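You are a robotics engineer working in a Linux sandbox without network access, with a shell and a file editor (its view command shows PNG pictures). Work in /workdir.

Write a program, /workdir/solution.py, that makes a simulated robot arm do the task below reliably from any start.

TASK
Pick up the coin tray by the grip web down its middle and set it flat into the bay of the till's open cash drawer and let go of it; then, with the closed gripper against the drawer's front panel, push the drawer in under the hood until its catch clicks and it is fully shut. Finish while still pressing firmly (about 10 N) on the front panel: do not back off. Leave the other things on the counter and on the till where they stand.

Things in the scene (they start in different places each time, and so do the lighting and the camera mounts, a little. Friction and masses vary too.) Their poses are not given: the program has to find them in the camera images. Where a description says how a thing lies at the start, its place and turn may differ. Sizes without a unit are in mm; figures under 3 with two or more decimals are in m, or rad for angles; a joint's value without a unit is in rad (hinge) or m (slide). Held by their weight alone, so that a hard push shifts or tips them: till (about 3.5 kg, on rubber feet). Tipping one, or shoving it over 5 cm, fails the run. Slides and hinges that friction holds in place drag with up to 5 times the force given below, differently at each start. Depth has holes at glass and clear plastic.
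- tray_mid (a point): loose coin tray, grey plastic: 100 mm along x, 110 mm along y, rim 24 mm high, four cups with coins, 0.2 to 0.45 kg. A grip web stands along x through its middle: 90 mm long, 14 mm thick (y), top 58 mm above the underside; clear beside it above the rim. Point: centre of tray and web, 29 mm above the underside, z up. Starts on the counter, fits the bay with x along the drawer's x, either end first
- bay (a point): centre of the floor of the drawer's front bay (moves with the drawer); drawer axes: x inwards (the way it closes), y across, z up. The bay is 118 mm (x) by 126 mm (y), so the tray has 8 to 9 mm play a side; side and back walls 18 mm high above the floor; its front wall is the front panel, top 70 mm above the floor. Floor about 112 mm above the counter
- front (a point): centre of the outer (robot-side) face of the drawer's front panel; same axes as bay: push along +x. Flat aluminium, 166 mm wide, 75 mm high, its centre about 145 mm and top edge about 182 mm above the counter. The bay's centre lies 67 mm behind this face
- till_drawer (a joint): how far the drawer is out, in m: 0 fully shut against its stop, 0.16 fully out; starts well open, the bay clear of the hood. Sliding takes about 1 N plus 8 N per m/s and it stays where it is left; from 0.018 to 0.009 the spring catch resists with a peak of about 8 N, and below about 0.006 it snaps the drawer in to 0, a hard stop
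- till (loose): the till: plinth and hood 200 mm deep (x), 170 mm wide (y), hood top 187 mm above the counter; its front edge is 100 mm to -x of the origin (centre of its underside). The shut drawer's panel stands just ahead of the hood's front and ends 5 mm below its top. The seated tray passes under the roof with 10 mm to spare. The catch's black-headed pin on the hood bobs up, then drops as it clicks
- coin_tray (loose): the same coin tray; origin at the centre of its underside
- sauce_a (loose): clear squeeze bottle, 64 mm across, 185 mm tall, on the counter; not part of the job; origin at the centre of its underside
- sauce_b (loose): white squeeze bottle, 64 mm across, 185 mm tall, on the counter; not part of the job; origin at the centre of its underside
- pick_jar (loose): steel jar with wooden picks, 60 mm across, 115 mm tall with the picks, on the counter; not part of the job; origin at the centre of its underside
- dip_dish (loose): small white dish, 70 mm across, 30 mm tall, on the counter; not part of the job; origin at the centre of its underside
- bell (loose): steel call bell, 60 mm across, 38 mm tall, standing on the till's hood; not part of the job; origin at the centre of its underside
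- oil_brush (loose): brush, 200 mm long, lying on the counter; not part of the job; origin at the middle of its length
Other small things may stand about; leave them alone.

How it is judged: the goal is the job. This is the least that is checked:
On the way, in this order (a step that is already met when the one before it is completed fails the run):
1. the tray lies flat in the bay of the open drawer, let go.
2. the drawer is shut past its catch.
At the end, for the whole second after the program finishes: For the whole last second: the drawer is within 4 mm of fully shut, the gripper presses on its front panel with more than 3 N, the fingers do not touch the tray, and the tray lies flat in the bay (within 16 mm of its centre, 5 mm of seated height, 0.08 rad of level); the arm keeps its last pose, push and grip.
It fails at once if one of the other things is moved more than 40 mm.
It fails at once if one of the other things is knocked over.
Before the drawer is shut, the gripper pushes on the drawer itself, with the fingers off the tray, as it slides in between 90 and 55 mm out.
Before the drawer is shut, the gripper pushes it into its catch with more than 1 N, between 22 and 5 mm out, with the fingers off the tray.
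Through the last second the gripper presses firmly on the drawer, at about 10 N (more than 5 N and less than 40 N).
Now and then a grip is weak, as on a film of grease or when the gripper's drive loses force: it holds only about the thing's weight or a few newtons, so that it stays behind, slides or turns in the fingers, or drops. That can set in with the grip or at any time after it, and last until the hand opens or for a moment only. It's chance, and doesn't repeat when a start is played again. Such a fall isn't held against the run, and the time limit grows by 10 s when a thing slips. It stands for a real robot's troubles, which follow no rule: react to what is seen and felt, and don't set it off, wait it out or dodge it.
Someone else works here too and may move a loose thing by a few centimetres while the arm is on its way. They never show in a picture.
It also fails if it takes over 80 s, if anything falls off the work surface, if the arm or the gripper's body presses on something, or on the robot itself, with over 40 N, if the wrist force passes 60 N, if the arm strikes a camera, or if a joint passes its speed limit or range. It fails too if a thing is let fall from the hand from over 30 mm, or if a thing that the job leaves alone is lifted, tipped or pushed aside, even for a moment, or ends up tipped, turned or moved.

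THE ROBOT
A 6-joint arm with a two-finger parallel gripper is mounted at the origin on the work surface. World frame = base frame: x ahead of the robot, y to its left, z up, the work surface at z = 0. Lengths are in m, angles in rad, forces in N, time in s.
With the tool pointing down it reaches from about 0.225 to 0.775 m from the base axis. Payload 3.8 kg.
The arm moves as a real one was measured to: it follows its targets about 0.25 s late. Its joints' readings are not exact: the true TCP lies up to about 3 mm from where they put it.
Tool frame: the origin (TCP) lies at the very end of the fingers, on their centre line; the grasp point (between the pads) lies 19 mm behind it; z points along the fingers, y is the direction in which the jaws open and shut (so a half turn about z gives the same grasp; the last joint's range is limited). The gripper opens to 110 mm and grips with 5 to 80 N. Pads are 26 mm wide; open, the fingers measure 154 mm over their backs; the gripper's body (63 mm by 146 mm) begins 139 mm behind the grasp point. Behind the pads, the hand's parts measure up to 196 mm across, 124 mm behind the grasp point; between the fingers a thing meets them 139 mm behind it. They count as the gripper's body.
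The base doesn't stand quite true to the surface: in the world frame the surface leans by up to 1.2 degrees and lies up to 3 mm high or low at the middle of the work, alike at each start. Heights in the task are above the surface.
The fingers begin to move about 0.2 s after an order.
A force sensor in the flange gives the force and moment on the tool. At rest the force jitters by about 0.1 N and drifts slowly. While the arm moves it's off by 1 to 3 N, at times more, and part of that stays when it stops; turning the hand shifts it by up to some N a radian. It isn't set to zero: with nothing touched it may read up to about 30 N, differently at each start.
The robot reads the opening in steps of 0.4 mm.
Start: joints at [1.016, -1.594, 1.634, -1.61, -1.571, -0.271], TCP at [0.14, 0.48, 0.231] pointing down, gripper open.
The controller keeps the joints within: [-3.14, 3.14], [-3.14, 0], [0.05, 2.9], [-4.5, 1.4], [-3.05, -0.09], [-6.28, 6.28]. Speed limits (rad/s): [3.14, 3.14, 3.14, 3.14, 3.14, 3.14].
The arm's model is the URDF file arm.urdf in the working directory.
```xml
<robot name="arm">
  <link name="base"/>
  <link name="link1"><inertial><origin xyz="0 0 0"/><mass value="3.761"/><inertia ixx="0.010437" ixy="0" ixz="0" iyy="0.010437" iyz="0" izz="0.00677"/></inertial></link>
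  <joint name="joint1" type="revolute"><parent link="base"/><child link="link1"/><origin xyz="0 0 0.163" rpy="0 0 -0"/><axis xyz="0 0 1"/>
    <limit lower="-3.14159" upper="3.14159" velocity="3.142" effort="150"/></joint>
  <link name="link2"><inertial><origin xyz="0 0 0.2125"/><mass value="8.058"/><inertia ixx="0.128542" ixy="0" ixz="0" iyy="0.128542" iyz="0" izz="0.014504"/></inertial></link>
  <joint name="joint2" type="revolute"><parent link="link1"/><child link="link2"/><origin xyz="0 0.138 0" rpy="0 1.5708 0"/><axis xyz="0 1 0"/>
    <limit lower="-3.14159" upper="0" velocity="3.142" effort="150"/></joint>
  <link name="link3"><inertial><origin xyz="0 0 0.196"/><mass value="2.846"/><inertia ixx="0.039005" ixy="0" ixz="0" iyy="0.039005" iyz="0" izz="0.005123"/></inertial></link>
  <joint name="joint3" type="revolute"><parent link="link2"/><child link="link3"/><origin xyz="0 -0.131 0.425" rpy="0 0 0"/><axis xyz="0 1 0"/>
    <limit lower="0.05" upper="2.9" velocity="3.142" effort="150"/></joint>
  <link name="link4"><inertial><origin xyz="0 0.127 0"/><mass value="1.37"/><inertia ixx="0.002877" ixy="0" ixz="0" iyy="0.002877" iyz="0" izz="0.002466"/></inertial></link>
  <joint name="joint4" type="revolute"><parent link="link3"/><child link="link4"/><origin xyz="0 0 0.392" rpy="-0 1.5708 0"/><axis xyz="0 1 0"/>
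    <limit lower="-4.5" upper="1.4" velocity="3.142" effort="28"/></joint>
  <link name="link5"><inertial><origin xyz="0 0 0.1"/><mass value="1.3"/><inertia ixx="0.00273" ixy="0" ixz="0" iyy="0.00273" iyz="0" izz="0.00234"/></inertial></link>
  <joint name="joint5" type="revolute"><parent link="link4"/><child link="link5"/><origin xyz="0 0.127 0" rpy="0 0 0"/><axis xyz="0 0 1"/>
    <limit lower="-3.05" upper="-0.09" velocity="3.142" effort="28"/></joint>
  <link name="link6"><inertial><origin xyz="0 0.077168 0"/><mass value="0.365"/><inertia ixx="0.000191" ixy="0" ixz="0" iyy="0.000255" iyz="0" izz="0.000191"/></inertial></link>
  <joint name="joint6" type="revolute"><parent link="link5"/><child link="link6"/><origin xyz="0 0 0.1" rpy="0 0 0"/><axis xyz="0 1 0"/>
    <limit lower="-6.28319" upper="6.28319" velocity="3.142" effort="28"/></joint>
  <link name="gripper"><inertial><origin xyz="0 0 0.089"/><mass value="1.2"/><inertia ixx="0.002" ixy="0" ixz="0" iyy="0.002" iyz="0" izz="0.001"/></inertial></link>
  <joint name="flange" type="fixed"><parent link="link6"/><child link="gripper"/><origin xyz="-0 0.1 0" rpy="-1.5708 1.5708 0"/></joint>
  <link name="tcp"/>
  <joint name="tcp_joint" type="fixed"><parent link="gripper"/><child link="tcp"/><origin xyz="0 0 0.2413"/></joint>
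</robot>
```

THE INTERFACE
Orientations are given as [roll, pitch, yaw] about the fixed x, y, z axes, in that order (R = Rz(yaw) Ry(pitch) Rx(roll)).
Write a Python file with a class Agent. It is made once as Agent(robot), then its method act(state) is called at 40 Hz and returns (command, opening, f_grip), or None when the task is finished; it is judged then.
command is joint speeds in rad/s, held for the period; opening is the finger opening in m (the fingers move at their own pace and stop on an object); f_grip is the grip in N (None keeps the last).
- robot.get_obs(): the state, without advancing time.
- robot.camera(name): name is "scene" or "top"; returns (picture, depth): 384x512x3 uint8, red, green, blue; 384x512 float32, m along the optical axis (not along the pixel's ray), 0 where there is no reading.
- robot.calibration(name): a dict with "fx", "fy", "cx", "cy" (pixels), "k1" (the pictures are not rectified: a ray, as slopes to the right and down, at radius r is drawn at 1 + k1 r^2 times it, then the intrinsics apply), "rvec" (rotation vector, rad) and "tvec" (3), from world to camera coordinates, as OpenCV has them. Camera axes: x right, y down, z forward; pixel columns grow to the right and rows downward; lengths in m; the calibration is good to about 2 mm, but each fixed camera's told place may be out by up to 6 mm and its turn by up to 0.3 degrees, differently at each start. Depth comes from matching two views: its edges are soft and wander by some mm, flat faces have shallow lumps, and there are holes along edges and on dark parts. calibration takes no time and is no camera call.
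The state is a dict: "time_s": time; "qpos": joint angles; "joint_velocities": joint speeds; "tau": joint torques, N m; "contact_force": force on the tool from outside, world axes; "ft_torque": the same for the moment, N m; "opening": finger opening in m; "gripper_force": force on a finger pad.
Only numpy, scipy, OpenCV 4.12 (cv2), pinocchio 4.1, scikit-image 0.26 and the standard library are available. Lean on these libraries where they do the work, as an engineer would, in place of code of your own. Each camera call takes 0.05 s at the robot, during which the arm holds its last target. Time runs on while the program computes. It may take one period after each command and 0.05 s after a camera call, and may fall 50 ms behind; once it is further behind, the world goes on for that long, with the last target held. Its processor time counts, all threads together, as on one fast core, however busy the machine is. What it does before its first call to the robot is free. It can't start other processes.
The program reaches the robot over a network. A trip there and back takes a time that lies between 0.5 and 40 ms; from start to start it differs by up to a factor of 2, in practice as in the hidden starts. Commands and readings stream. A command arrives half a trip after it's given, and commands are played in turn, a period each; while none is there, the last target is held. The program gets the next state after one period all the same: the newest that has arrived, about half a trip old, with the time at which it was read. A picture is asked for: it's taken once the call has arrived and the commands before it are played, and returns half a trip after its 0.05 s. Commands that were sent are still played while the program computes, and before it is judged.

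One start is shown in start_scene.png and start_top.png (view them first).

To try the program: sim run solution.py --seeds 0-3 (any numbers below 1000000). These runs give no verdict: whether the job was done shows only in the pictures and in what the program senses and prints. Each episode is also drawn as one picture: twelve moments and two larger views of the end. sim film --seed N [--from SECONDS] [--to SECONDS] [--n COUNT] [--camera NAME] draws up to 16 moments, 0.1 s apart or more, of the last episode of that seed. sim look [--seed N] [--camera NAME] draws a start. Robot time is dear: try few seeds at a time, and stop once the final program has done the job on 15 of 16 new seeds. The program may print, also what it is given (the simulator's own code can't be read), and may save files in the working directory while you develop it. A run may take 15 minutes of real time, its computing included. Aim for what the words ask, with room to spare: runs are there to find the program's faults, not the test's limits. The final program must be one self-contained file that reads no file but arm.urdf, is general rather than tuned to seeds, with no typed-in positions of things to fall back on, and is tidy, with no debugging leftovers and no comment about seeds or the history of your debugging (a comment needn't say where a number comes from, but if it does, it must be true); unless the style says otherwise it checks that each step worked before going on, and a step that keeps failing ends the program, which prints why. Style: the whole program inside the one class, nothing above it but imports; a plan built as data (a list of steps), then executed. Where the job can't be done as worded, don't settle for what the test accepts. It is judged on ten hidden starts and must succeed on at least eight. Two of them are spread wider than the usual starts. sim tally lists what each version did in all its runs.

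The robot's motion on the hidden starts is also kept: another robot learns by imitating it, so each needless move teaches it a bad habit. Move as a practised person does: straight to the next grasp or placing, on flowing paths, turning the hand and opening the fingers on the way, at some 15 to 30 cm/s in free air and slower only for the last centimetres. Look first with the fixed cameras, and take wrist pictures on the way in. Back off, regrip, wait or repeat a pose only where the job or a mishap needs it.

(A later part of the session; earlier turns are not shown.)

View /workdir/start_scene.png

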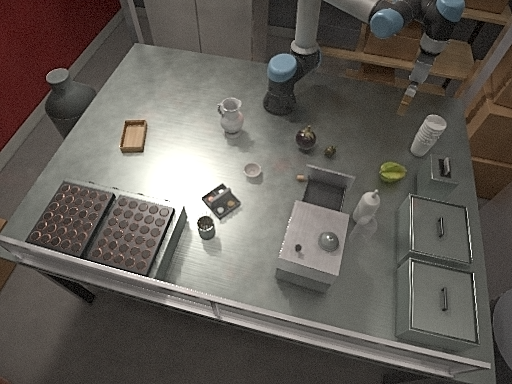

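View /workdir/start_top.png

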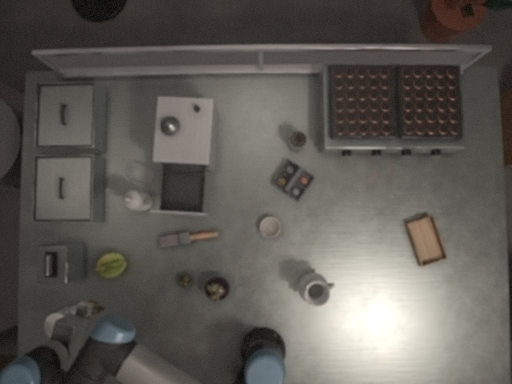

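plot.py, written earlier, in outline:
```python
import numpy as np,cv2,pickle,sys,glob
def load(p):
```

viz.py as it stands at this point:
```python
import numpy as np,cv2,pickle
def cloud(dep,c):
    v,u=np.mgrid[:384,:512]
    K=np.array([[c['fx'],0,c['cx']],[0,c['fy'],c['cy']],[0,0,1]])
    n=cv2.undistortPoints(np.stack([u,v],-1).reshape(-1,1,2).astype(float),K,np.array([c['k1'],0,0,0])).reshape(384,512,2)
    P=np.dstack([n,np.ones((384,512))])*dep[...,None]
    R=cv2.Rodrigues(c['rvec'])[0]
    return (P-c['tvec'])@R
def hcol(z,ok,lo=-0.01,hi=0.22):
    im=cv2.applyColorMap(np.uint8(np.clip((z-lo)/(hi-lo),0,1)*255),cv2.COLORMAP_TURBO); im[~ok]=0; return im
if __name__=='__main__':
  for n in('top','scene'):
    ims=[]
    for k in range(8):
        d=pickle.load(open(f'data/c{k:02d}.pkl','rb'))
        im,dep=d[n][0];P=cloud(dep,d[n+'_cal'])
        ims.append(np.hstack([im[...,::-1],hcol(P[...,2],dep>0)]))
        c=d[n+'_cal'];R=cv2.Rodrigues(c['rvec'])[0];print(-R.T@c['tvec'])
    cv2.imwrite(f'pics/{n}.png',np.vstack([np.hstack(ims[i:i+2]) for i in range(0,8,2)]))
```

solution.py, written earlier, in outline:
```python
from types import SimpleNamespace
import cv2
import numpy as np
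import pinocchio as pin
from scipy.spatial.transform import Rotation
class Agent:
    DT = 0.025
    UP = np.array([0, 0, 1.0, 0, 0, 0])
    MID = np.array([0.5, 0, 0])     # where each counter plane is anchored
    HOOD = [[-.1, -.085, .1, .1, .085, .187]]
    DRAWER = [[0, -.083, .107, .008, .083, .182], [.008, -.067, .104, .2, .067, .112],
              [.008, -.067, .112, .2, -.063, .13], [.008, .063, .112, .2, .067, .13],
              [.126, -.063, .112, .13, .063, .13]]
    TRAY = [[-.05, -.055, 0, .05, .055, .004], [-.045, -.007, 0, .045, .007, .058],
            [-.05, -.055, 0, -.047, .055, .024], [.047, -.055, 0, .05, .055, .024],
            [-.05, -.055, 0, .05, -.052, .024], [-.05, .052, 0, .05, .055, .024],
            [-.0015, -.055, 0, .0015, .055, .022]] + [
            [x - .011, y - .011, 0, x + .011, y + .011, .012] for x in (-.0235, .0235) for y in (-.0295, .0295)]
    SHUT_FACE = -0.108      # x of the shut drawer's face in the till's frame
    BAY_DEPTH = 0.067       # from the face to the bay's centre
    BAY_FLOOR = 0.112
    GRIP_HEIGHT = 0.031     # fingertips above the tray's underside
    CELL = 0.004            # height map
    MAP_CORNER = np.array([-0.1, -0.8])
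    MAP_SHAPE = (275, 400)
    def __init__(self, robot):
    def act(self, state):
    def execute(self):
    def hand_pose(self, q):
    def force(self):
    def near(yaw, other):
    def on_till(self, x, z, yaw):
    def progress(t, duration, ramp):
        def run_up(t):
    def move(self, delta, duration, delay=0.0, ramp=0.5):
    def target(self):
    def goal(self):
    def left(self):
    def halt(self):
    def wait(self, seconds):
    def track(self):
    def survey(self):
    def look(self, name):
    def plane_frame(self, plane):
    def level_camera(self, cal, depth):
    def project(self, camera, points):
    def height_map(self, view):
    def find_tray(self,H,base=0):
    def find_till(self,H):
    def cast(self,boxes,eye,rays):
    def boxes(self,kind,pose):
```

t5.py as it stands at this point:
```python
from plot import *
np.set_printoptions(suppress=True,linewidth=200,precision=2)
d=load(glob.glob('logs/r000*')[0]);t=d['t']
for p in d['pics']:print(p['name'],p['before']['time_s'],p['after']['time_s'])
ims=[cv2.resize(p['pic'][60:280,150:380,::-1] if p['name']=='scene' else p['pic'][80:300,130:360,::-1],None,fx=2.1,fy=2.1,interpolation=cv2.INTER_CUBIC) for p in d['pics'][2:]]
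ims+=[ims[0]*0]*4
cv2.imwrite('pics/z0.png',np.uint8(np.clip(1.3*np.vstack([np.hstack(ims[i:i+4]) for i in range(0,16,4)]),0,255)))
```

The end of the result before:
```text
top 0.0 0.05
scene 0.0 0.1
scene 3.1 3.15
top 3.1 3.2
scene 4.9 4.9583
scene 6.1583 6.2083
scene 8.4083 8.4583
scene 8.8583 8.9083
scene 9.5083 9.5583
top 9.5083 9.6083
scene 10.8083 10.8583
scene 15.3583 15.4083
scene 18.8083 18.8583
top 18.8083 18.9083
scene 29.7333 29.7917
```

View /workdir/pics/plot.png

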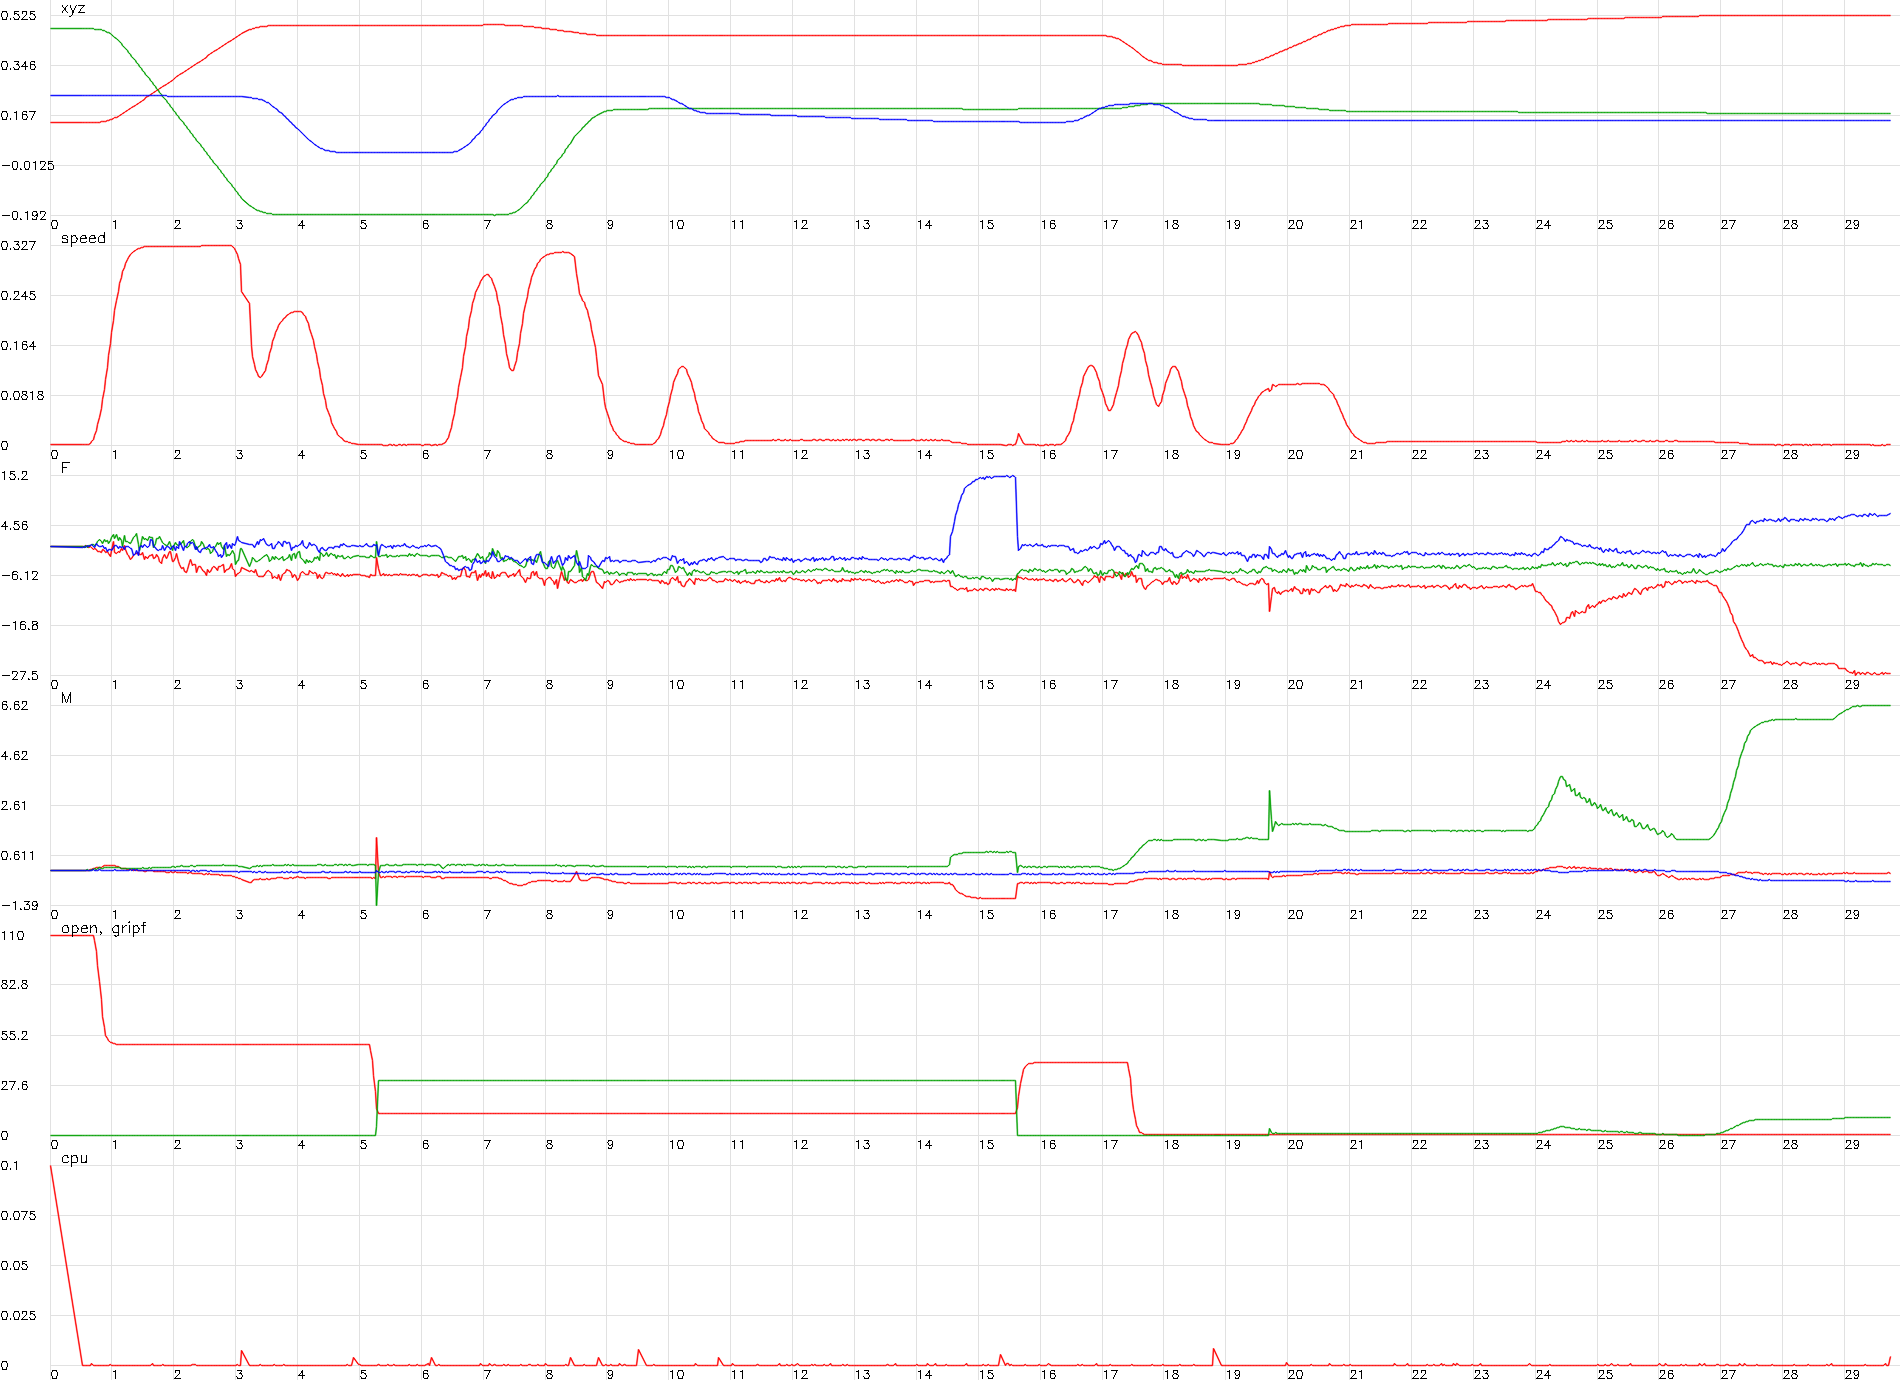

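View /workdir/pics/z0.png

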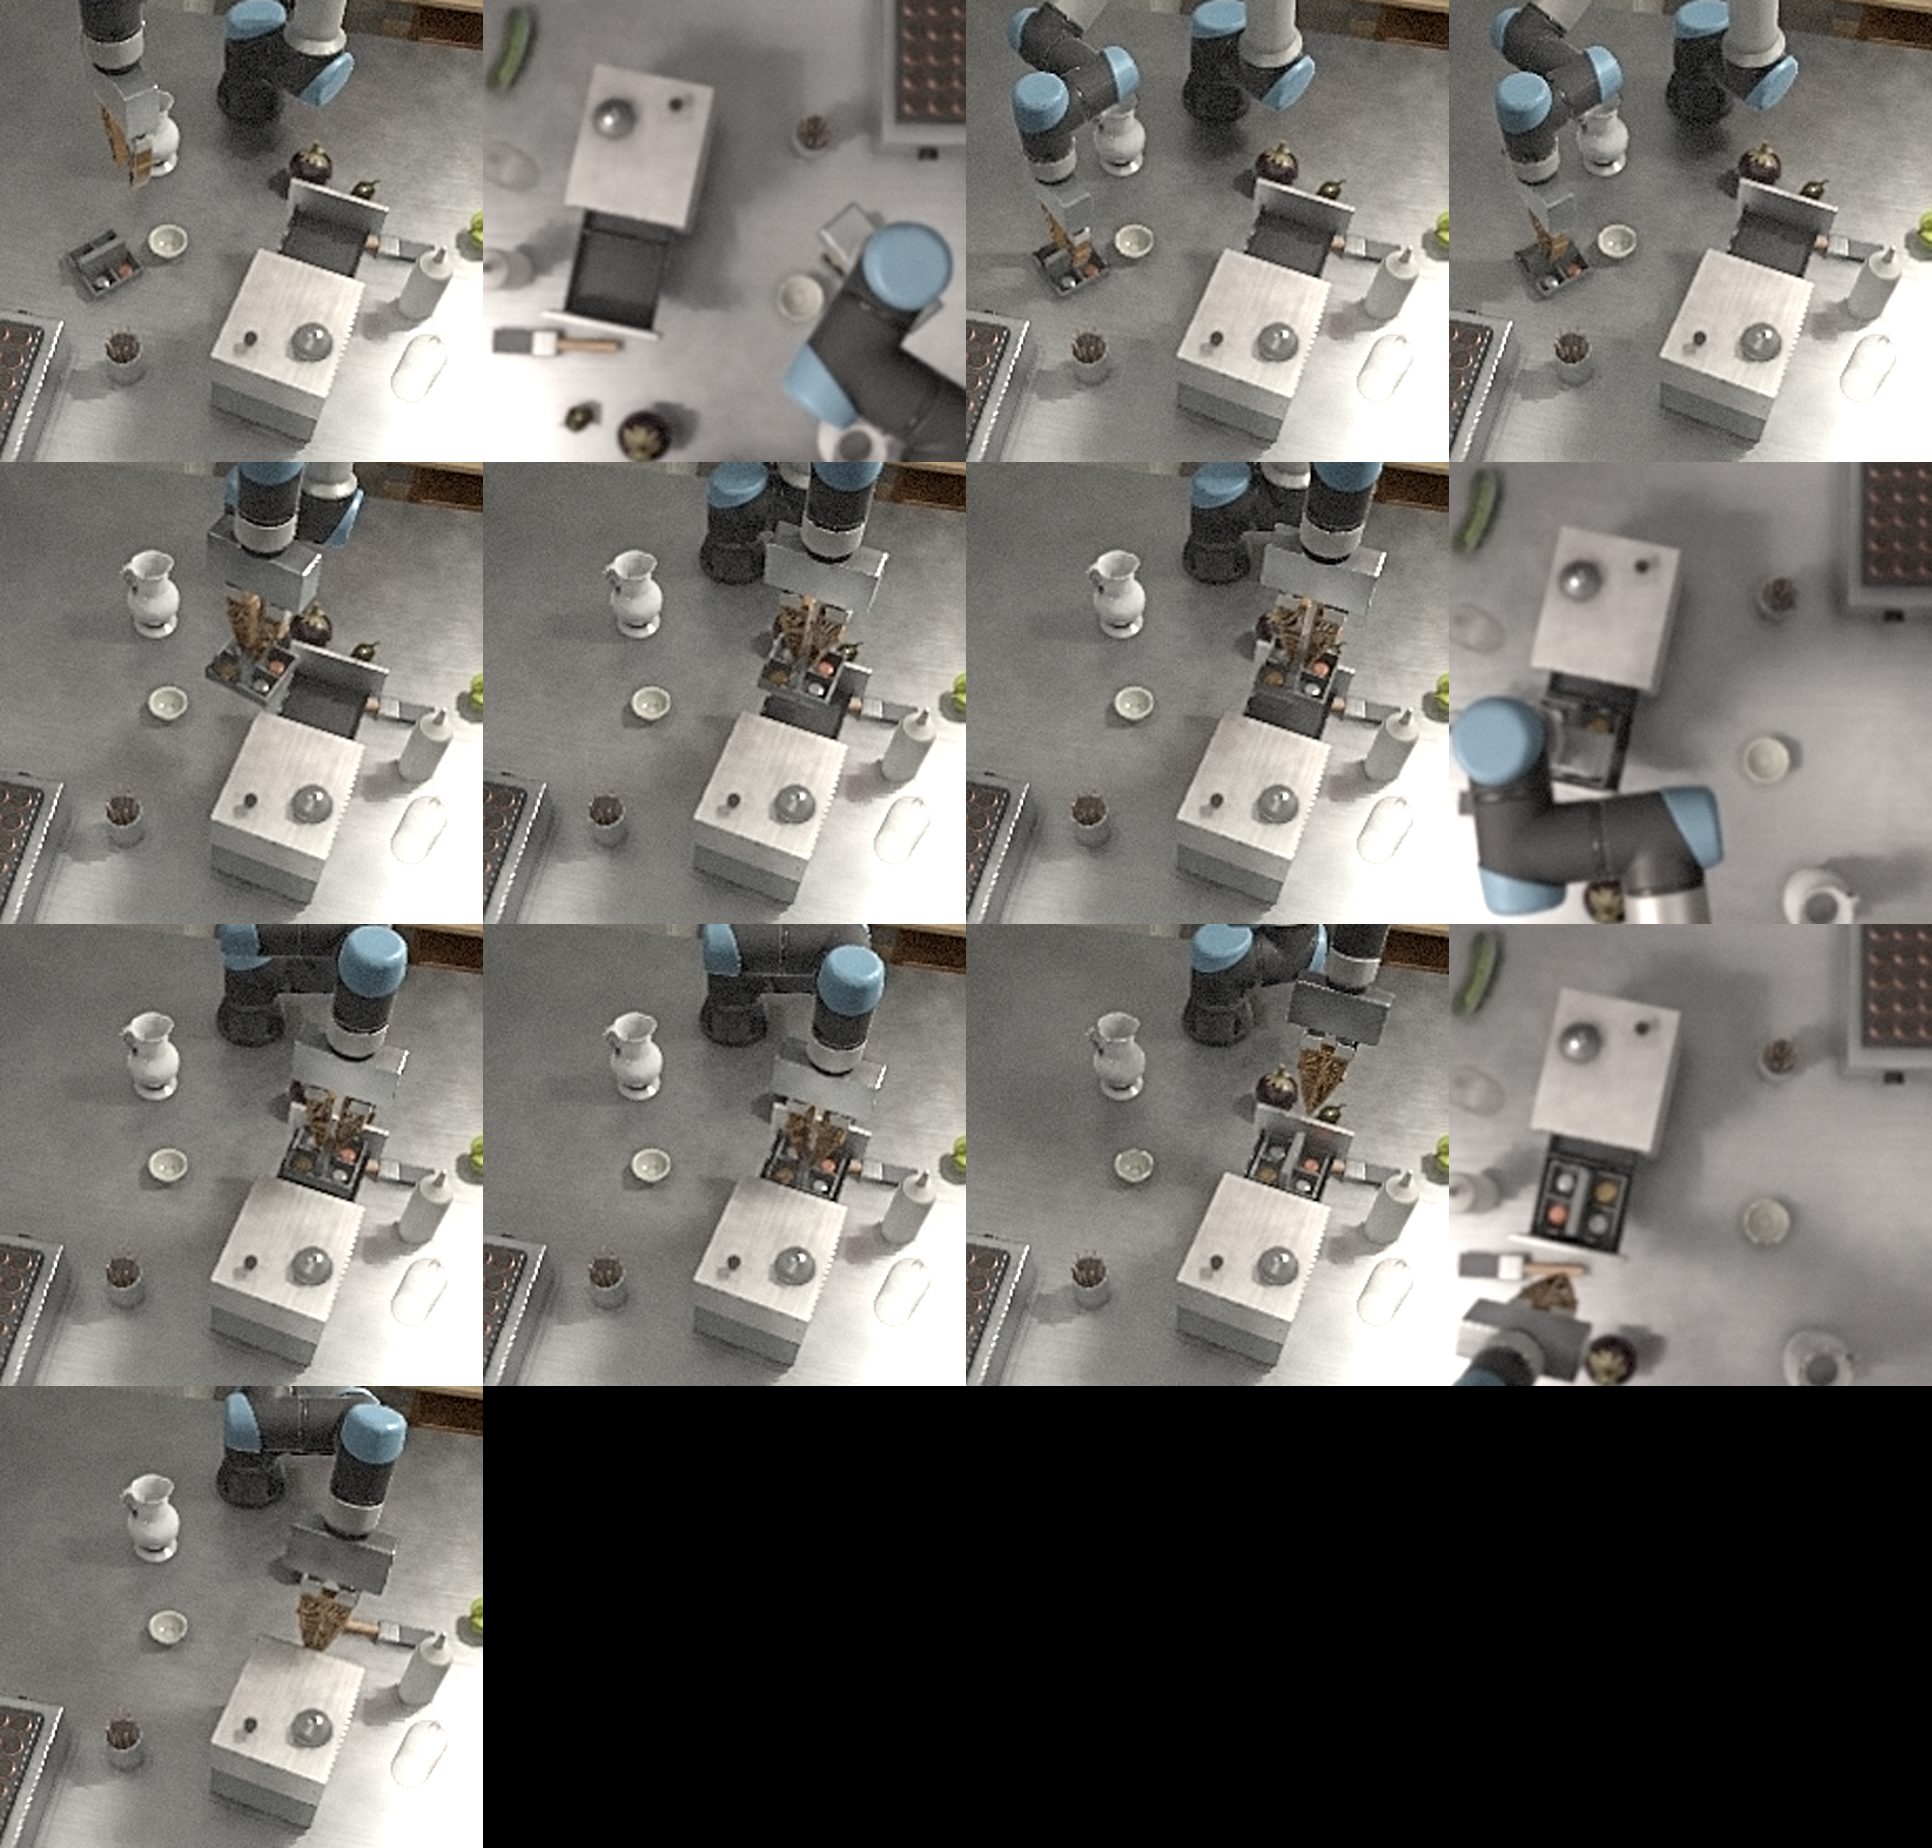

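```bash
cd /workdir; cat > t6.py <<'E'
from plot import *
from solution import *
from viz import hcol
np.set_printoptions(suppress=True,linewidth=200,precision=1)
d=load(glob.glob('logs/r000*')[0]);t=d['t']
F=d['contact_force'];M=d['ft_torque']
for a,b,k in((14.3,15.0,1),(23.7,27.9,4),(28.6,29.3,1),(4.9,5.4,1),(15.35,15.9,2)):
  print()
  for i in np.where((t>a)&(t<b))[0][::k]:print('%.3f'%t[i],d['tgt'][i,:3]*1e3,(d['tgt']-d['hand'])[i,:3]*1e3,F[i]-F[0],np.round((M[i]-M[0])*10,1),round(d['gripper_force'][i],1),round(d['opening'][i]*1e3,1))
# lag model
from scipy.optimize import least_squares
from scipy.signal import lfilter
tt=np.arange(0,14,.001);u=np.interp(tt,np.c_[t,t+.025].ravel(),np.c_[np.r_[d['q'][0,0],d['q'][:-1,0]],d['q'][:,0]].ravel())
def sim(p):
    y=u-u[0]
    for T in p[1:]:a=np.exp(-.001/T);y=lfilter([1-a],[1,-a],y)
    return np.interp(t[t<14]-p[0],tt,y)+u[0]-d['qpos'][t<14,0]
r=least_squares(sim,[.05,.1,.05]);print(r.x*1e3,r.fun.std()*1e3)
A=Agent(None);A.counter=pin.SE3(d['counter']);cams={}
for p in d['pics'][:2]:cams[p['name']]=A.level_camera(p['cal'],p['depth'])
V=lambda p:SimpleNamespace(camera=cams[p['name']],picture=p['pic'],depth=p['depth'])
dbg=[]
for i in(0,1,2,4,5):print(i,A.fit(V(d['pics'][i]),d['tray'],[.02,.02,1e-4,1e-4,1e-4,.3],0)[0]*1e3)
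for i in(0,1,2,7,8,10,11,12,13):print(i,A.fit(V(d['pics'][i]),d['till'],[.02,.02,1e-4,1e-4,1e-4,.3,.02],.07)[0]*1e3)
for i in(5,6,7,8,10,11):
    p=d['pics'][i];h0=A.hand_pose(p['before']['qpos']);h1=A.hand_pose(p['after']['qpos'])
    g=h1-A.UP*.031
    r=A.fit(V(p),g,[.02,.02,.01,1e-4,.1,.01],g[2]-.0,12,dbg)
    print(i,'vs before',(r[0]-h0)*1e3,'vs after',(r[0]-h1)*1e3,r[1:])
for i in(12,13):
    r=A.fit(V(d['pics'][i]),g,[.02,.02,.01,1e-4,.1,.1],.112,12);print((r[0]-h1)*1e3,r[1:])
row=[]
for se,mo,g,sh,u in dbg:
    G=lambda g:np.uint8(np.clip((np.exp(g)-20)*1.6,0,255))[...,None].repeat(3,2)
    lo=mo.min();im=np.vstack([hcol(se,u,lo,lo+.07),hcol(mo,u,lo,lo+.07),G(g),G(sh)]);row.append(cv2.resize(im,(320,1280),interpolation=cv2.INTER_NEAREST))
cv2.imwrite('pics/z0.png',np.hstack(row))
E
python3 t6.py
```

View /workdir/pics/z0.png

```text

14.308 [450.3 188.3 143. ] [ 0.2  0.  -1.9] [-7.5 -5.3 -2.6] [-5.   1.4 -1.6] 30.0 11.9
14.333 [450.3 188.3 142.8] [ 0.2  0.  -1.9] [-7.4 -5.3 -2.6] [-5.   1.4 -1.5] 30.0 11.9
14.358 [450.3 188.3 142.6] [ 0.2  0.  -1.9] [-7.6 -5.5 -2.9] [-5.   1.5 -1.6] 30.0 11.9
14.383 [450.3 188.3 142.4] [ 0.2  0.  -1.9] [-7.5 -5.7 -2.9] [-5.   1.5 -1.5] 30.0 11.9
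14.408 [450.3 188.3 142.2] [ 0.2  0.  -1.9] [-7.4 -5.4 -2.6] [-5.1  1.4 -1.5] 30.0 11.9
14.433 [450.3 188.3 142. ] [ 0.2  0.  -1.9] [-7.3 -5.9 -3.4] [-4.8  1.4 -1.6] 30.0 11.9
14.458 [450.3 188.3 141.8] [ 0.2  0.  -1.9] [-7.2 -5.7 -2.8] [-5.3  1.3 -1.7] 30.0 11.9
14.483 [450.3 188.3 141.6] [ 0.2  0.  -1.9] [-7.5 -5.4 -2.7] [-5.2  1.4 -1.5] 30.0 11.9
14.508 [450.3 188.3 141.4] [ 0.2  0.  -1.9] [-7.3 -5.1 -2.2] [-5.1  1.5 -1.5] 30.0 11.9
14.533 [450.3 188.3 141.2] [ 0.2  0.  -1.9] [-7.4 -5.4 -1.7] [-4.9  2.3 -1.6] 30.0 11.9
14.558 [450.3 188.3 141.2] [ 0.2  0.  -1.7] [-8.5 -5.9  2.1] [-5.6  5.  -1.4] 30.0 11.9
14.583 [450.3 188.3 141.2] [ 0.1  0.  -1.7] [-8.6 -5.2  3.2] [-5.7  6.1 -1.7] 30.0 11.9
14.608 [450.3 188.3 141.2] [ 0.   0.  -1.6] [-9.  -6.   5.3] [-7.   6.5 -1.5] 30.0 11.9
14.633 [450.3 188.3 141.2] [-0.1  0.  -1.5] [-9.  -6.5  6.5] [-7.7  6.5 -1.5] 30.0 11.9
14.658 [450.3 188.3 141.2] [-0.2  0.  -1.5] [-9.4 -6.2  7.8] [-8.5  6.5 -1.7] 30.0 11.9
14.683 [450.3 188.3 141.2] [-0.2  0.  -1.4] [-9.2 -6.1  9. ] [-8.7  6.6 -1.5] 30.0 11.9
14.708 [450.3 188.3 141.2] [-0.3  0.  -1.4] [-8.9 -6.4 10.1] [-9.2  6.8 -1.6] 30.0 11.9
14.733 [450.3 188.3 141.2] [-0.4  0.1 -1.3] [-8.9 -6.5 11. ] [-9.5  6.7 -1.6] 30.0 11.9
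14.758 [450.3 188.3 141.2] [-0.4  0.1 -1.3] [-9.  -6.6 11.4] [-9.8  7.  -1.6] 30.0 11.9
14.783 [450.3 188.3 141.2] [-0.5  0.1 -1.2] [-9.3 -6.5 12.3] [-10.1   7.   -1.7] 30.0 11.9
14.808 [450.3 188.3 141.2] [-0.5  0.1 -1.2] [-8.8 -6.5 12.7] [-10.5   7.   -1.5] 30.0 11.9
14.833 [450.3 188.3 141.2] [-0.6  0.1 -1.2] [-9.6 -6.8 12.9] [-10.6   7.1  -1.7] 30.0 11.9
14.858 [450.3 188.3 141.2] [-0.6  0.1 -1.2] [-9.3 -6.9 13.3] [-10.6   7.1  -1.6] 30.0 11.9
14.883 [450.3 188.3 141.2] [-0.6  0.1 -1.2] [-9.4 -6.9 13.5] [-11.    7.1  -1.6] 30.0 11.9
14.908 [450.3 188.3 141.2] [-0.6  0.1 -1.2] [-9.4 -6.7 13.8] [-10.8   7.1  -1.4] 30.0 11.9
14.933 [450.3 188.3 141.2] [-0.7  0.1 -1.2] [-9.1 -6.9 13.9] [-11.    7.   -1.5] 30.0 11.9
14.958 [450.3 188.3 141.2] [-0.7  0.1 -1.1] [-9.2 -6.6 14.2] [-11.1   7.2  -1.5] 30.0 11.9
14.983 [450.3 188.3 141.2] [-0.7  0.1 -1.1] [-9.3 -6.8 14.3] [-11.3   7.2  -1.5] 30.0 11.9

23.708 [506.4 177.1 148. ] [ 1.6 -0.4  0.1] [-9.  -4.8 -1.7] [-1.2 15.9  0.1] 0.7 0.4
23.808 [507. 177. 148.] [ 1.6 -0.4  0.1] [-8.6 -4.6 -1.7] [-1.3 15.9 -0.1] 0.7 0.4
23.908 [507.6 176.9 148. ] [ 1.6 -0.4  0.1] [-8.3 -5.  -1.7] [-1.2 15.8 -0.1] 0.7 0.4
24.008 [508.1 176.7 148. ] [ 1.7 -0.4  0.1] [-9.7 -4.6 -1.4] [-0.5 17.6  0.2] 1.0 0.4
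24.108 [508.7 176.6 148. ] [ 1.7 -0.5  0.1] [-10.2  -3.9  -1. ] [ 0.  21.1 -0.1] 1.6 0.4
24.208 [509.3 176.5 148. ] [ 1.9 -0.5  0.2] [-12.   -3.9  -0.6] [ 0.8 25.6 -0.3] 2.4 0.4
24.308 [509.8 176.4 148. ] [ 2.  -0.6  0.2] [-14.   -4.1   0.3] [ 1.1 30.6 -0.6] 3.4 0.4
24.408 [510.4 176.3 148. ] [ 2.1 -0.6  0.3] [-16.6  -3.4   2. ] [ 1.5 37.5 -0.9] 4.7 0.4
24.508 [511.  176.2 148. ] [ 2.1 -0.7  0.3] [-15.3  -4.3   1.4] [ 0.9 33.4 -0.9] 4.0 0.4
24.608 [511.6 176.1 148. ] [ 2.1 -0.6  0.2] [-14.   -3.4   1.1] [ 1.1 32.  -0.7] 3.6 0.4
24.708 [512.1 176.  148. ] [ 2.  -0.6  0.2] [-14.4  -3.8   0.5] [ 1.1 31.1 -0.5] 3.5 0.4
24.808 [512.7 175.8 148. ] [ 2.  -0.6  0.2] [-14.1  -3.5   0.2] [ 1.2 29.  -0.3] 3.0 0.4
24.908 [513.3 175.7 148. ] [ 2.  -0.6  0.2] [-12.9  -3.7  -0.2] [ 0.5 26.1 -0.1] 2.5 0.4
25.008 [513.8 175.6 148. ] [ 1.9 -0.6  0.2] [-12.3  -4.1  -0.3] [ 0.5 24.6 -0.3] 2.3 0.4
25.108 [514.4 175.5 148. ] [ 1.9 -0.5  0.2] [-11.6  -4.   -1.3] [ 0.3 24.  -0.1] 2.2 0.4
25.208 [515.  175.4 148. ] [ 1.8 -0.5  0.2] [-11.2  -3.9  -0.4] [ 0.6 23.4 -0.1] 2.1 0.4
25.308 [515.5 175.3 148. ] [ 1.8 -0.5  0.2] [-11.1  -4.1  -0.5] [ 0.4 23.1 -0.1] 2.0 0.4
25.408 [516.1 175.2 148. ] [ 1.8 -0.5  0.2] [-10.9  -3.5  -1.2] [ 0.5 22.3  0. ] 1.8 0.4
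25.508 [516.7 175.  148. ] [ 1.8 -0.5  0.2] [-9.8 -4.6 -1. ] [-0.  19.7  0.1] 1.4 0.4
25.608 [517.2 174.9 148. ] [ 1.7 -0.5  0.1] [-9.  -4.7 -1.5] [-0.7 17.6 -0. ] 1.0 0.4
25.708 [517.8 174.8 148. ] [ 1.7 -0.5  0.1] [-10.2  -4.4  -1.4] [-0.2 18.9  0. ] 1.2 0.4
25.808 [518.4 174.7 148. ] [ 1.7 -0.5  0.1] [-9.5 -4.3 -1.2] [-0.1 18.2  0.1] 1.1 0.4
25.908 [518.9 174.6 148. ] [ 1.7 -0.4  0.1] [-9.1 -4.4 -1.3] [-0.5 16.8  0.1] 0.8 0.4
26.008 [519.5 174.5 148. ] [ 1.6 -0.4  0.1] [-8.3 -5.1 -1.5] [-1.9 14.6  0.1] 0.4 0.4
26.108 [520.1 174.4 148. ] [ 1.6 -0.4  0.1] [-7.5 -5.3 -1.2] [-2.3 13.8 -0.3] 0.3 0.4
26.208 [520.6 174.2 148. ] [ 1.6 -0.4  0. ] [-8.1 -5.3 -2. ] [-2.3 14.7 -0.1] 0.4 0.4
26.308 [521.2 174.1 148. ] [ 1.5 -0.3  0. ] [-7.3 -5.7 -2.3] [-3.6 12.2 -0.6] 0.0 0.4
26.408 [521.8 174.  148. ] [ 1.5 -0.3 -0. ] [-7.5 -5.7 -2.1] [-3.5 12.2 -0.3] 0.0 0.4
26.508 [522.4 173.9 148. ] [ 1.5 -0.3  0. ] [-7.5 -5.5 -1.8] [-3.6 12.2 -0.4] 0.0 0.4
26.608 [522.9 173.8 148. ] [ 1.5 -0.3 -0. ] [-7.4 -5.7 -1.6] [-3.5 12.5 -0.5] 0.0 0.4
26.708 [523.5 173.7 148. ] [ 1.5 -0.3  0. ] [-7.4 -5.6 -2.4] [-3.5 12.2 -0.4] 0.0 0.4
26.808 [524.1 173.6 148. ] [ 1.5 -0.3 -0. ] [-7.7 -5.9 -2.1] [-3.8 12.5 -0.5] 0.0 0.4
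26.908 [524.6 173.5 148. ] [ 1.6 -0.3  0. ] [-8.4 -5.2 -2.1] [-3.  15.  -0.6] 0.4 0.4
27.008 [525.2 173.3 148. ] [ 1.7 -0.4  0.1] [-9.9 -5.5 -1.1] [-2.5 19.6 -0.8] 1.3 0.4
27.108 [525.8 173.2 148. ] [ 1.8 -0.4  0.2] [-12.2  -4.7  -0.2] [-2.1 26.6 -1.2] 2.6 0.4
27.208 [526.3 173.1 148. ] [ 2.  -0.5  0.3] [-16.1  -4.6   1.2] [-1.7 35.1 -1.8] 4.2 0.4
27.308 [526.3 173.1 148. ] [ 1.7 -0.5  0.4] [-18.9  -4.4   2.4] [-1.  44.5 -2.6] 5.9 0.4
27.408 [526.3 173.1 148. ] [ 1.5 -0.4  0.5] [-22.   -4.4   4.6] [-0.7 52.1 -3.2] 7.3 0.4
27.508 [526.3 173.1 148. ] [ 1.3 -0.4  0.5] [-23.2  -3.5   5.5] [-1.2 56.7 -3.4] 8.2 0.4
27.608 [526.3 173.1 148. ] [ 1.3 -0.4  0.5] [-24.4  -4.1   5.4] [-1.  58.6 -3.9] 8.5 0.4
27.708 [526.3 173.1 148. ] [ 1.3 -0.4  0.5] [-25.  -4.   6.] [-1.5 59.7 -3.9] 8.7 0.4
27.808 [526.3 173.1 148. ] [ 1.2 -0.4  0.5] [-24.5  -3.9   5.8] [-1.6 60.1 -4. ] 8.7 0.4

28.608 [526.3 173.1 148. ] [ 1.2 -0.4  0.5] [-25.2  -4.1   5.6] [-1.7 60.6 -4. ] 8.8 0.4
28.633 [526.3 173.1 148. ] [ 1.2 -0.4  0.5] [-24.9  -4.1   5.8] [-1.7 60.4 -4. ] 8.8 0.4
28.658 [526.3 173.1 148. ] [ 1.2 -0.4  0.5] [-25.   -4.3   5.7] [-1.3 60.3 -4. ] 8.8 0.4
28.683 [526.3 173.1 148. ] [ 1.2 -0.4  0.5] [-25.3  -4.1   5.6] [-1.5 60.6 -4.1] 8.8 0.4
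28.708 [526.3 173.1 148. ] [ 1.2 -0.4  0.5] [-25.1  -4.1   5.4] [-1.6 60.5 -4. ] 8.8 0.4
28.733 [526.5 173.1 148. ] [ 1.4 -0.4  0.5] [-25.   -3.9   5.5] [-1.4 60.6 -4. ] 8.8 0.4
28.758 [526.6 173.1 148. ] [ 1.5 -0.5  0.5] [-25.   -4.    5.9] [-1.4 60.5 -4.2] 8.8 0.4
28.783 [526.6 173.1 148. ] [ 1.5 -0.5  0.5] [-25.1  -4.    5.7] [-1.5 60.4 -4.2] 8.8 0.4
28.808 [526.6 173.1 148. ] [ 1.5 -0.5  0.5] [-25.   -3.8   6. ] [-1.5 60.6 -4.1] 8.8 0.4
28.833 [526.6 173.1 148. ] [ 1.5 -0.5  0.5] [-25.   -3.9   5.6] [-1.5 60.8 -4.2] 8.9 0.4
28.858 [526.6 173.1 148. ] [ 1.5 -0.5  0.5] [-25.2  -3.7   6. ] [-1.4 61.3 -4.1] 9.0 0.4
28.883 [526.6 173.1 148. ] [ 1.5 -0.5  0.5] [-25.6  -4.3   6.2] [-1.4 62.1 -4.2] 9.1 0.4
28.908 [526.6 173.1 148. ] [ 1.5 -0.4  0.5] [-26.   -3.9   6.3] [-1.3 62.5 -4. ] 9.2 0.4
28.933 [526.6 173.1 148. ] [ 1.5 -0.4  0.5] [-26.1  -3.9   6.1] [-1.3 63.  -4.2] 9.3 0.4
28.958 [526.6 173.1 148. ] [ 1.4 -0.4  0.5] [-26.1  -3.8   5.9] [-1.2 63.3 -4.2] 9.3 0.4
28.983 [526.6 173.1 148. ] [ 1.4 -0.5  0.5] [-26.   -3.8   6.1] [-1.  63.7 -4.1] 9.4 0.4
29.008 [526.6 173.1 148. ] [ 1.4 -0.5  0.6] [-26.1  -3.6   6.3] [-1.1 64.2 -4.3] 9.5 0.4
29.033 [526.6 173.1 148. ] [ 1.4 -0.4  0.6] [-26.5  -4.1   6.4] [-1.1 64.5 -4.4] 9.5 0.4
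29.058 [526.6 173.1 148. ] [ 1.4 -0.5  0.6] [-26.8  -3.6   6.7] [-1.3 64.6 -4.2] 9.6 0.4
29.083 [526.6 173.1 148. ] [ 1.4 -0.4  0.6] [-26.9  -4.    6.7] [-1.2 65.  -4.5] 9.6 0.4
29.108 [526.6 173.1 148. ] [ 1.4 -0.4  0.6] [-27.   -4.1   6.7] [-1.2 65.3 -4.4] 9.7 0.4
29.133 [526.6 173.1 148. ] [ 1.4 -0.5  0.6] [-27.2  -4.1   6.7] [-1.1 65.5 -4.4] 9.7 0.4
29.158 [526.6 173.1 148. ] [ 1.4 -0.4  0.6] [-26.5  -4.2   6.7] [-1.1 65.5 -4.5] 9.7 0.4
29.183 [526.6 173.1 148. ] [ 1.4 -0.4  0.6] [-27.5  -3.8   6.5] [-1.3 65.6 -4.3] 9.8 0.4
29.208 [526.6 173.1 148. ] [ 1.4 -0.4  0.6] [-26.9  -3.8   6.4] [-1.3 65.9 -4.4] 9.8 0.4
29.233 [526.6 173.1 148. ] [ 1.4 -0.4  0.6] [-27.   -3.8   6.6] [-1.2 65.7 -4.4] 9.8 0.4
29.258 [526.6 173.1 148. ] [ 1.4 -0.4  0.6] [-27.3  -3.6   6.5] [-1.2 65.7 -4.4] 9.8 0.4
29.283 [526.6 173.1 148. ] [ 1.4 -0.4  0.6] [-27.   -4.3   6.4] [-1.2 65.9 -4.5] 9.8 0.4

4.983 [ 488.3 -190.7   31. ] [-0.   0.  -0.2] [-6.1 -2.  -0. ] [-3.1  2.2 -0.7] 0.0 50.0
5.008 [ 488.3 -190.7   31. ] [ 0.   0.  -0.1] [-6.1 -2.3  0.1] [-2.8  2.1 -0.7] 0.0 50.0
5.033 [ 488.3 -190.7   31. ] [-0.   0.  -0.1] [-6.2 -2.2  0.1] [-3.   2.1 -0.8] 0.0 50.0
5.058 [ 488.3 -190.7   31. ] [ 0.   0.  -0.1] [-6.2 -2.2 -0.1] [-3.1  2.1 -0.7] 0.0 50.0
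5.083 [ 488.3 -190.7   31. ] [ 0.  -0.  -0.1] [-6.2 -2.2  0.3] [-3.   2.2 -0.7] 0.0 50.0
5.108 [ 488.3 -190.7   31. ] [-0.   0.  -0.1] [-6.4 -2.4  0.5] [-3.   2.2 -0.9] 0.0 50.0
5.133 [ 488.3 -190.7   31. ] [ 0. -0. -0.] [-6.5 -2.4  0.2] [-3.1  2.1 -0.9] 0.0 50.0
5.158 [ 488.3 -190.7   31. ] [ 0. -0. -0.] [-6.6 -2.3  0. ] [-3.1  2.2 -0.8] 0.0 50.0
5.183 [ 488.3 -190.7   31. ] [ 0. -0. -0.] [-6. -2. -0.] [-2.9  2.3 -0.7] 0.0 46.8
5.208 [ 488.3 -190.7   31. ] [ 0.  0. -0.] [-6.2 -2.2  0. ] [-3.2  2.2 -0.9] 0.0 40.9
5.233 [ 488.3 -190.7   31. ] [ 0. -0. -0.] [-6.2 -2.3  0.5] [-2.9  2.2 -0.7] 0.0 33.0
5.258 [ 488.3 -190.7   31. ] [-0.  0. -0.] [-6.2 -2.3  0.3] [-3.1  2.  -0.8] 0.0 24.2
5.283 [ 488.3 -190.7   31. ] [-0. -0. -0.] [-2.4  1.   0.4] [ 13.1 -13.9  -0.2] 4.6 14.7
5.308 [ 488.3 -190.7   31. ] [-0. -0. -0.] [-4.7 -2.2 -1.9] [-0.9 -0.9 -0.9] 30.0 11.9
5.333 [ 488.3 -190.7   31. ] [ 0. -0.  0.] [-6.1 -2.2  0. ] [-2.8  1.9 -0.7] 30.0 11.9
5.358 [ 488.3 -190.7   31. ] [ 0. -0.  0.] [-6.2 -2.   0.3] [-2.8  1.9 -0.6] 30.0 11.9
5.383 [ 488.3 -190.7   31. ] [ 0. -0.  0.] [-5.8 -1.9  0.1] [-2.6  2.1 -0.7] 30.0 11.9

15.358 [450.3 188.3 141.2] [-0.7  0.1 -1.1] [-9.1 -7.1 14.9] [-11.3   7.3  -1.6] 30.0 11.9
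15.458 [450.3 188.3 141.2] [-0.7  0.1 -1.1] [-9.  -6.8 15.2] [-11.2   7.3  -1.7] 30.0 11.9
15.508 [450.3 188.3 141.2] [-0.7  0.1 -1.1] [-9.3 -7.1 14.7] [-11.3   7.4  -1.5] 30.0 11.9
15.558 [450.3 188.3 141.2] [-0.7  0.1 -1.1] [-9.4 -7.2 15.1] [-11.4   7.2  -1.6] 30.0 11.9
15.608 [450.3 188.3 141.2] [-0.7  0.1 -1.1] [-9.6 -7.1 14.8] [-11.3   7.1  -1.6] 30.0 11.9
15.658 [450.3 188.3 141.2] [-0.4  0.  -0.7] [-6.6 -5.7 -0.9] [-5.2  1.5 -1.6] 0.0 21.0
15.708 [450.3 188.3 141.2] [-0.   0.  -0.2] [-6.9 -5.   0.4] [-4.9  1.6 -1.4] 0.0 33.3
15.758 [450.3 188.3 141.2] [-0.   0.  -0.1] [-6.7 -5.1  0.4] [-5.   1.4 -1.5] 0.0 37.7
15.808 [450.3 188.3 141.2] [ 0.  0. -0.] [-7.2 -5.6  0.2] [-5.   1.3 -1.5] 0.0 39.3
15.858 [450.3 188.3 141.2] [ 0.  0. -0.] [-7.2 -5.3  0.1] [-5.1  1.3 -1.7] 0.0 39.7
[ 39.8 115.8  86.9] 0.2792832464525402
0 [ 489.  -191.    -0.    -0.    -0.  2372.4]
1 [ 487.6 -190.6   -0.     0.     0.  2386.1]
2 [ 488.7 -190.5   -0.     0.     0.  2390. ]
4 [ 488.3 -190.2   -0.     0.     0.  2380.8]
5 [ 487.3 -192.1   -0.    -0.     0.  2374.4]
0 [ 640.2  150.7    0.3    0.     0.  -195.2  152. ]
1 [ 636.7  150.5    0.2   -0.     0.  -196.6  150.3]
2 [ 636.6  150.5    0.2   -0.     0.  -194.4  150. ]
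7 [ 636.4  150.6    0.2   -0.     0.  -191.8  149.3]
8 [ 637.1  150.8    0.2    0.     0.  -198.1  151. ]
10 [ 636.8  150.5    0.2   -0.     0.  -199.8  150.4]
11 [ 636.9  150.6    0.3    0.     0.  -200.9  149.3]
12 [ 637.2  150.4    0.3   -0.     0.  -195.   149.7]
13 [ 640.   150.2    0.4   -0.     0.  -197.3  151.4]
5 vs before [ -0.3  -1.8 -30.8   0.  -40.2   1. ] vs after [ -0.3  -1.8 -30.8   0.  -40.2   1. ] (np.float64(0.9914529914529915), np.float64(0.7727873183619551))
6 vs before [  0.2  -0.8 -32.9  -0.  -49.6  15.6] vs after [  1.8 -16.5 -32.8   0.  -49.8  -7.8] (np.float64(0.9276773296244785), np.float64(0.7069813176007866))
7 vs before [  0.4  -0.9 -33.5  -0.  -44.2   9.5] vs after [  1.1  -6.5 -33.5   0.  -44.1   1.1] (np.float64(0.9434782608695652), np.float64(0.6955645161290323))
8 vs before [ -0.1  -0.7 -33.5   0.  -38.1  -0.7] vs after [ -0.1  -0.8 -33.5   0.  -38.1  -0.8] (np.float64(0.9234972677595629), np.float64(0.7416413373860182))
10 vs before [ -0.7  -0.5 -31.8   0.   27.   -5. ] vs after [ -0.7  -0.5 -31.6   0.   27.   -5. ] (np.float64(0.9396325459317585), np.float64(0.8132337246531484))
11 vs before [  1.2  -0.2 -29.8  -0.   -7.5  -1.3] vs after [  1.2  -0.2 -29.8  -0.   -7.5  -1.3] (np.float64(0.921875), np.float64(0.6442953020134228))
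[ -0.5   0.  -30.    0.   16.5  -9.5] (np.float64(0.9822161422708618), np.float64(0.8113207547169812))
[  1.7   0.6 -29.6   0.    1.7 -22.1] (np.float64(0.9800664451827242), np.float64(0.9836601307189542))
```

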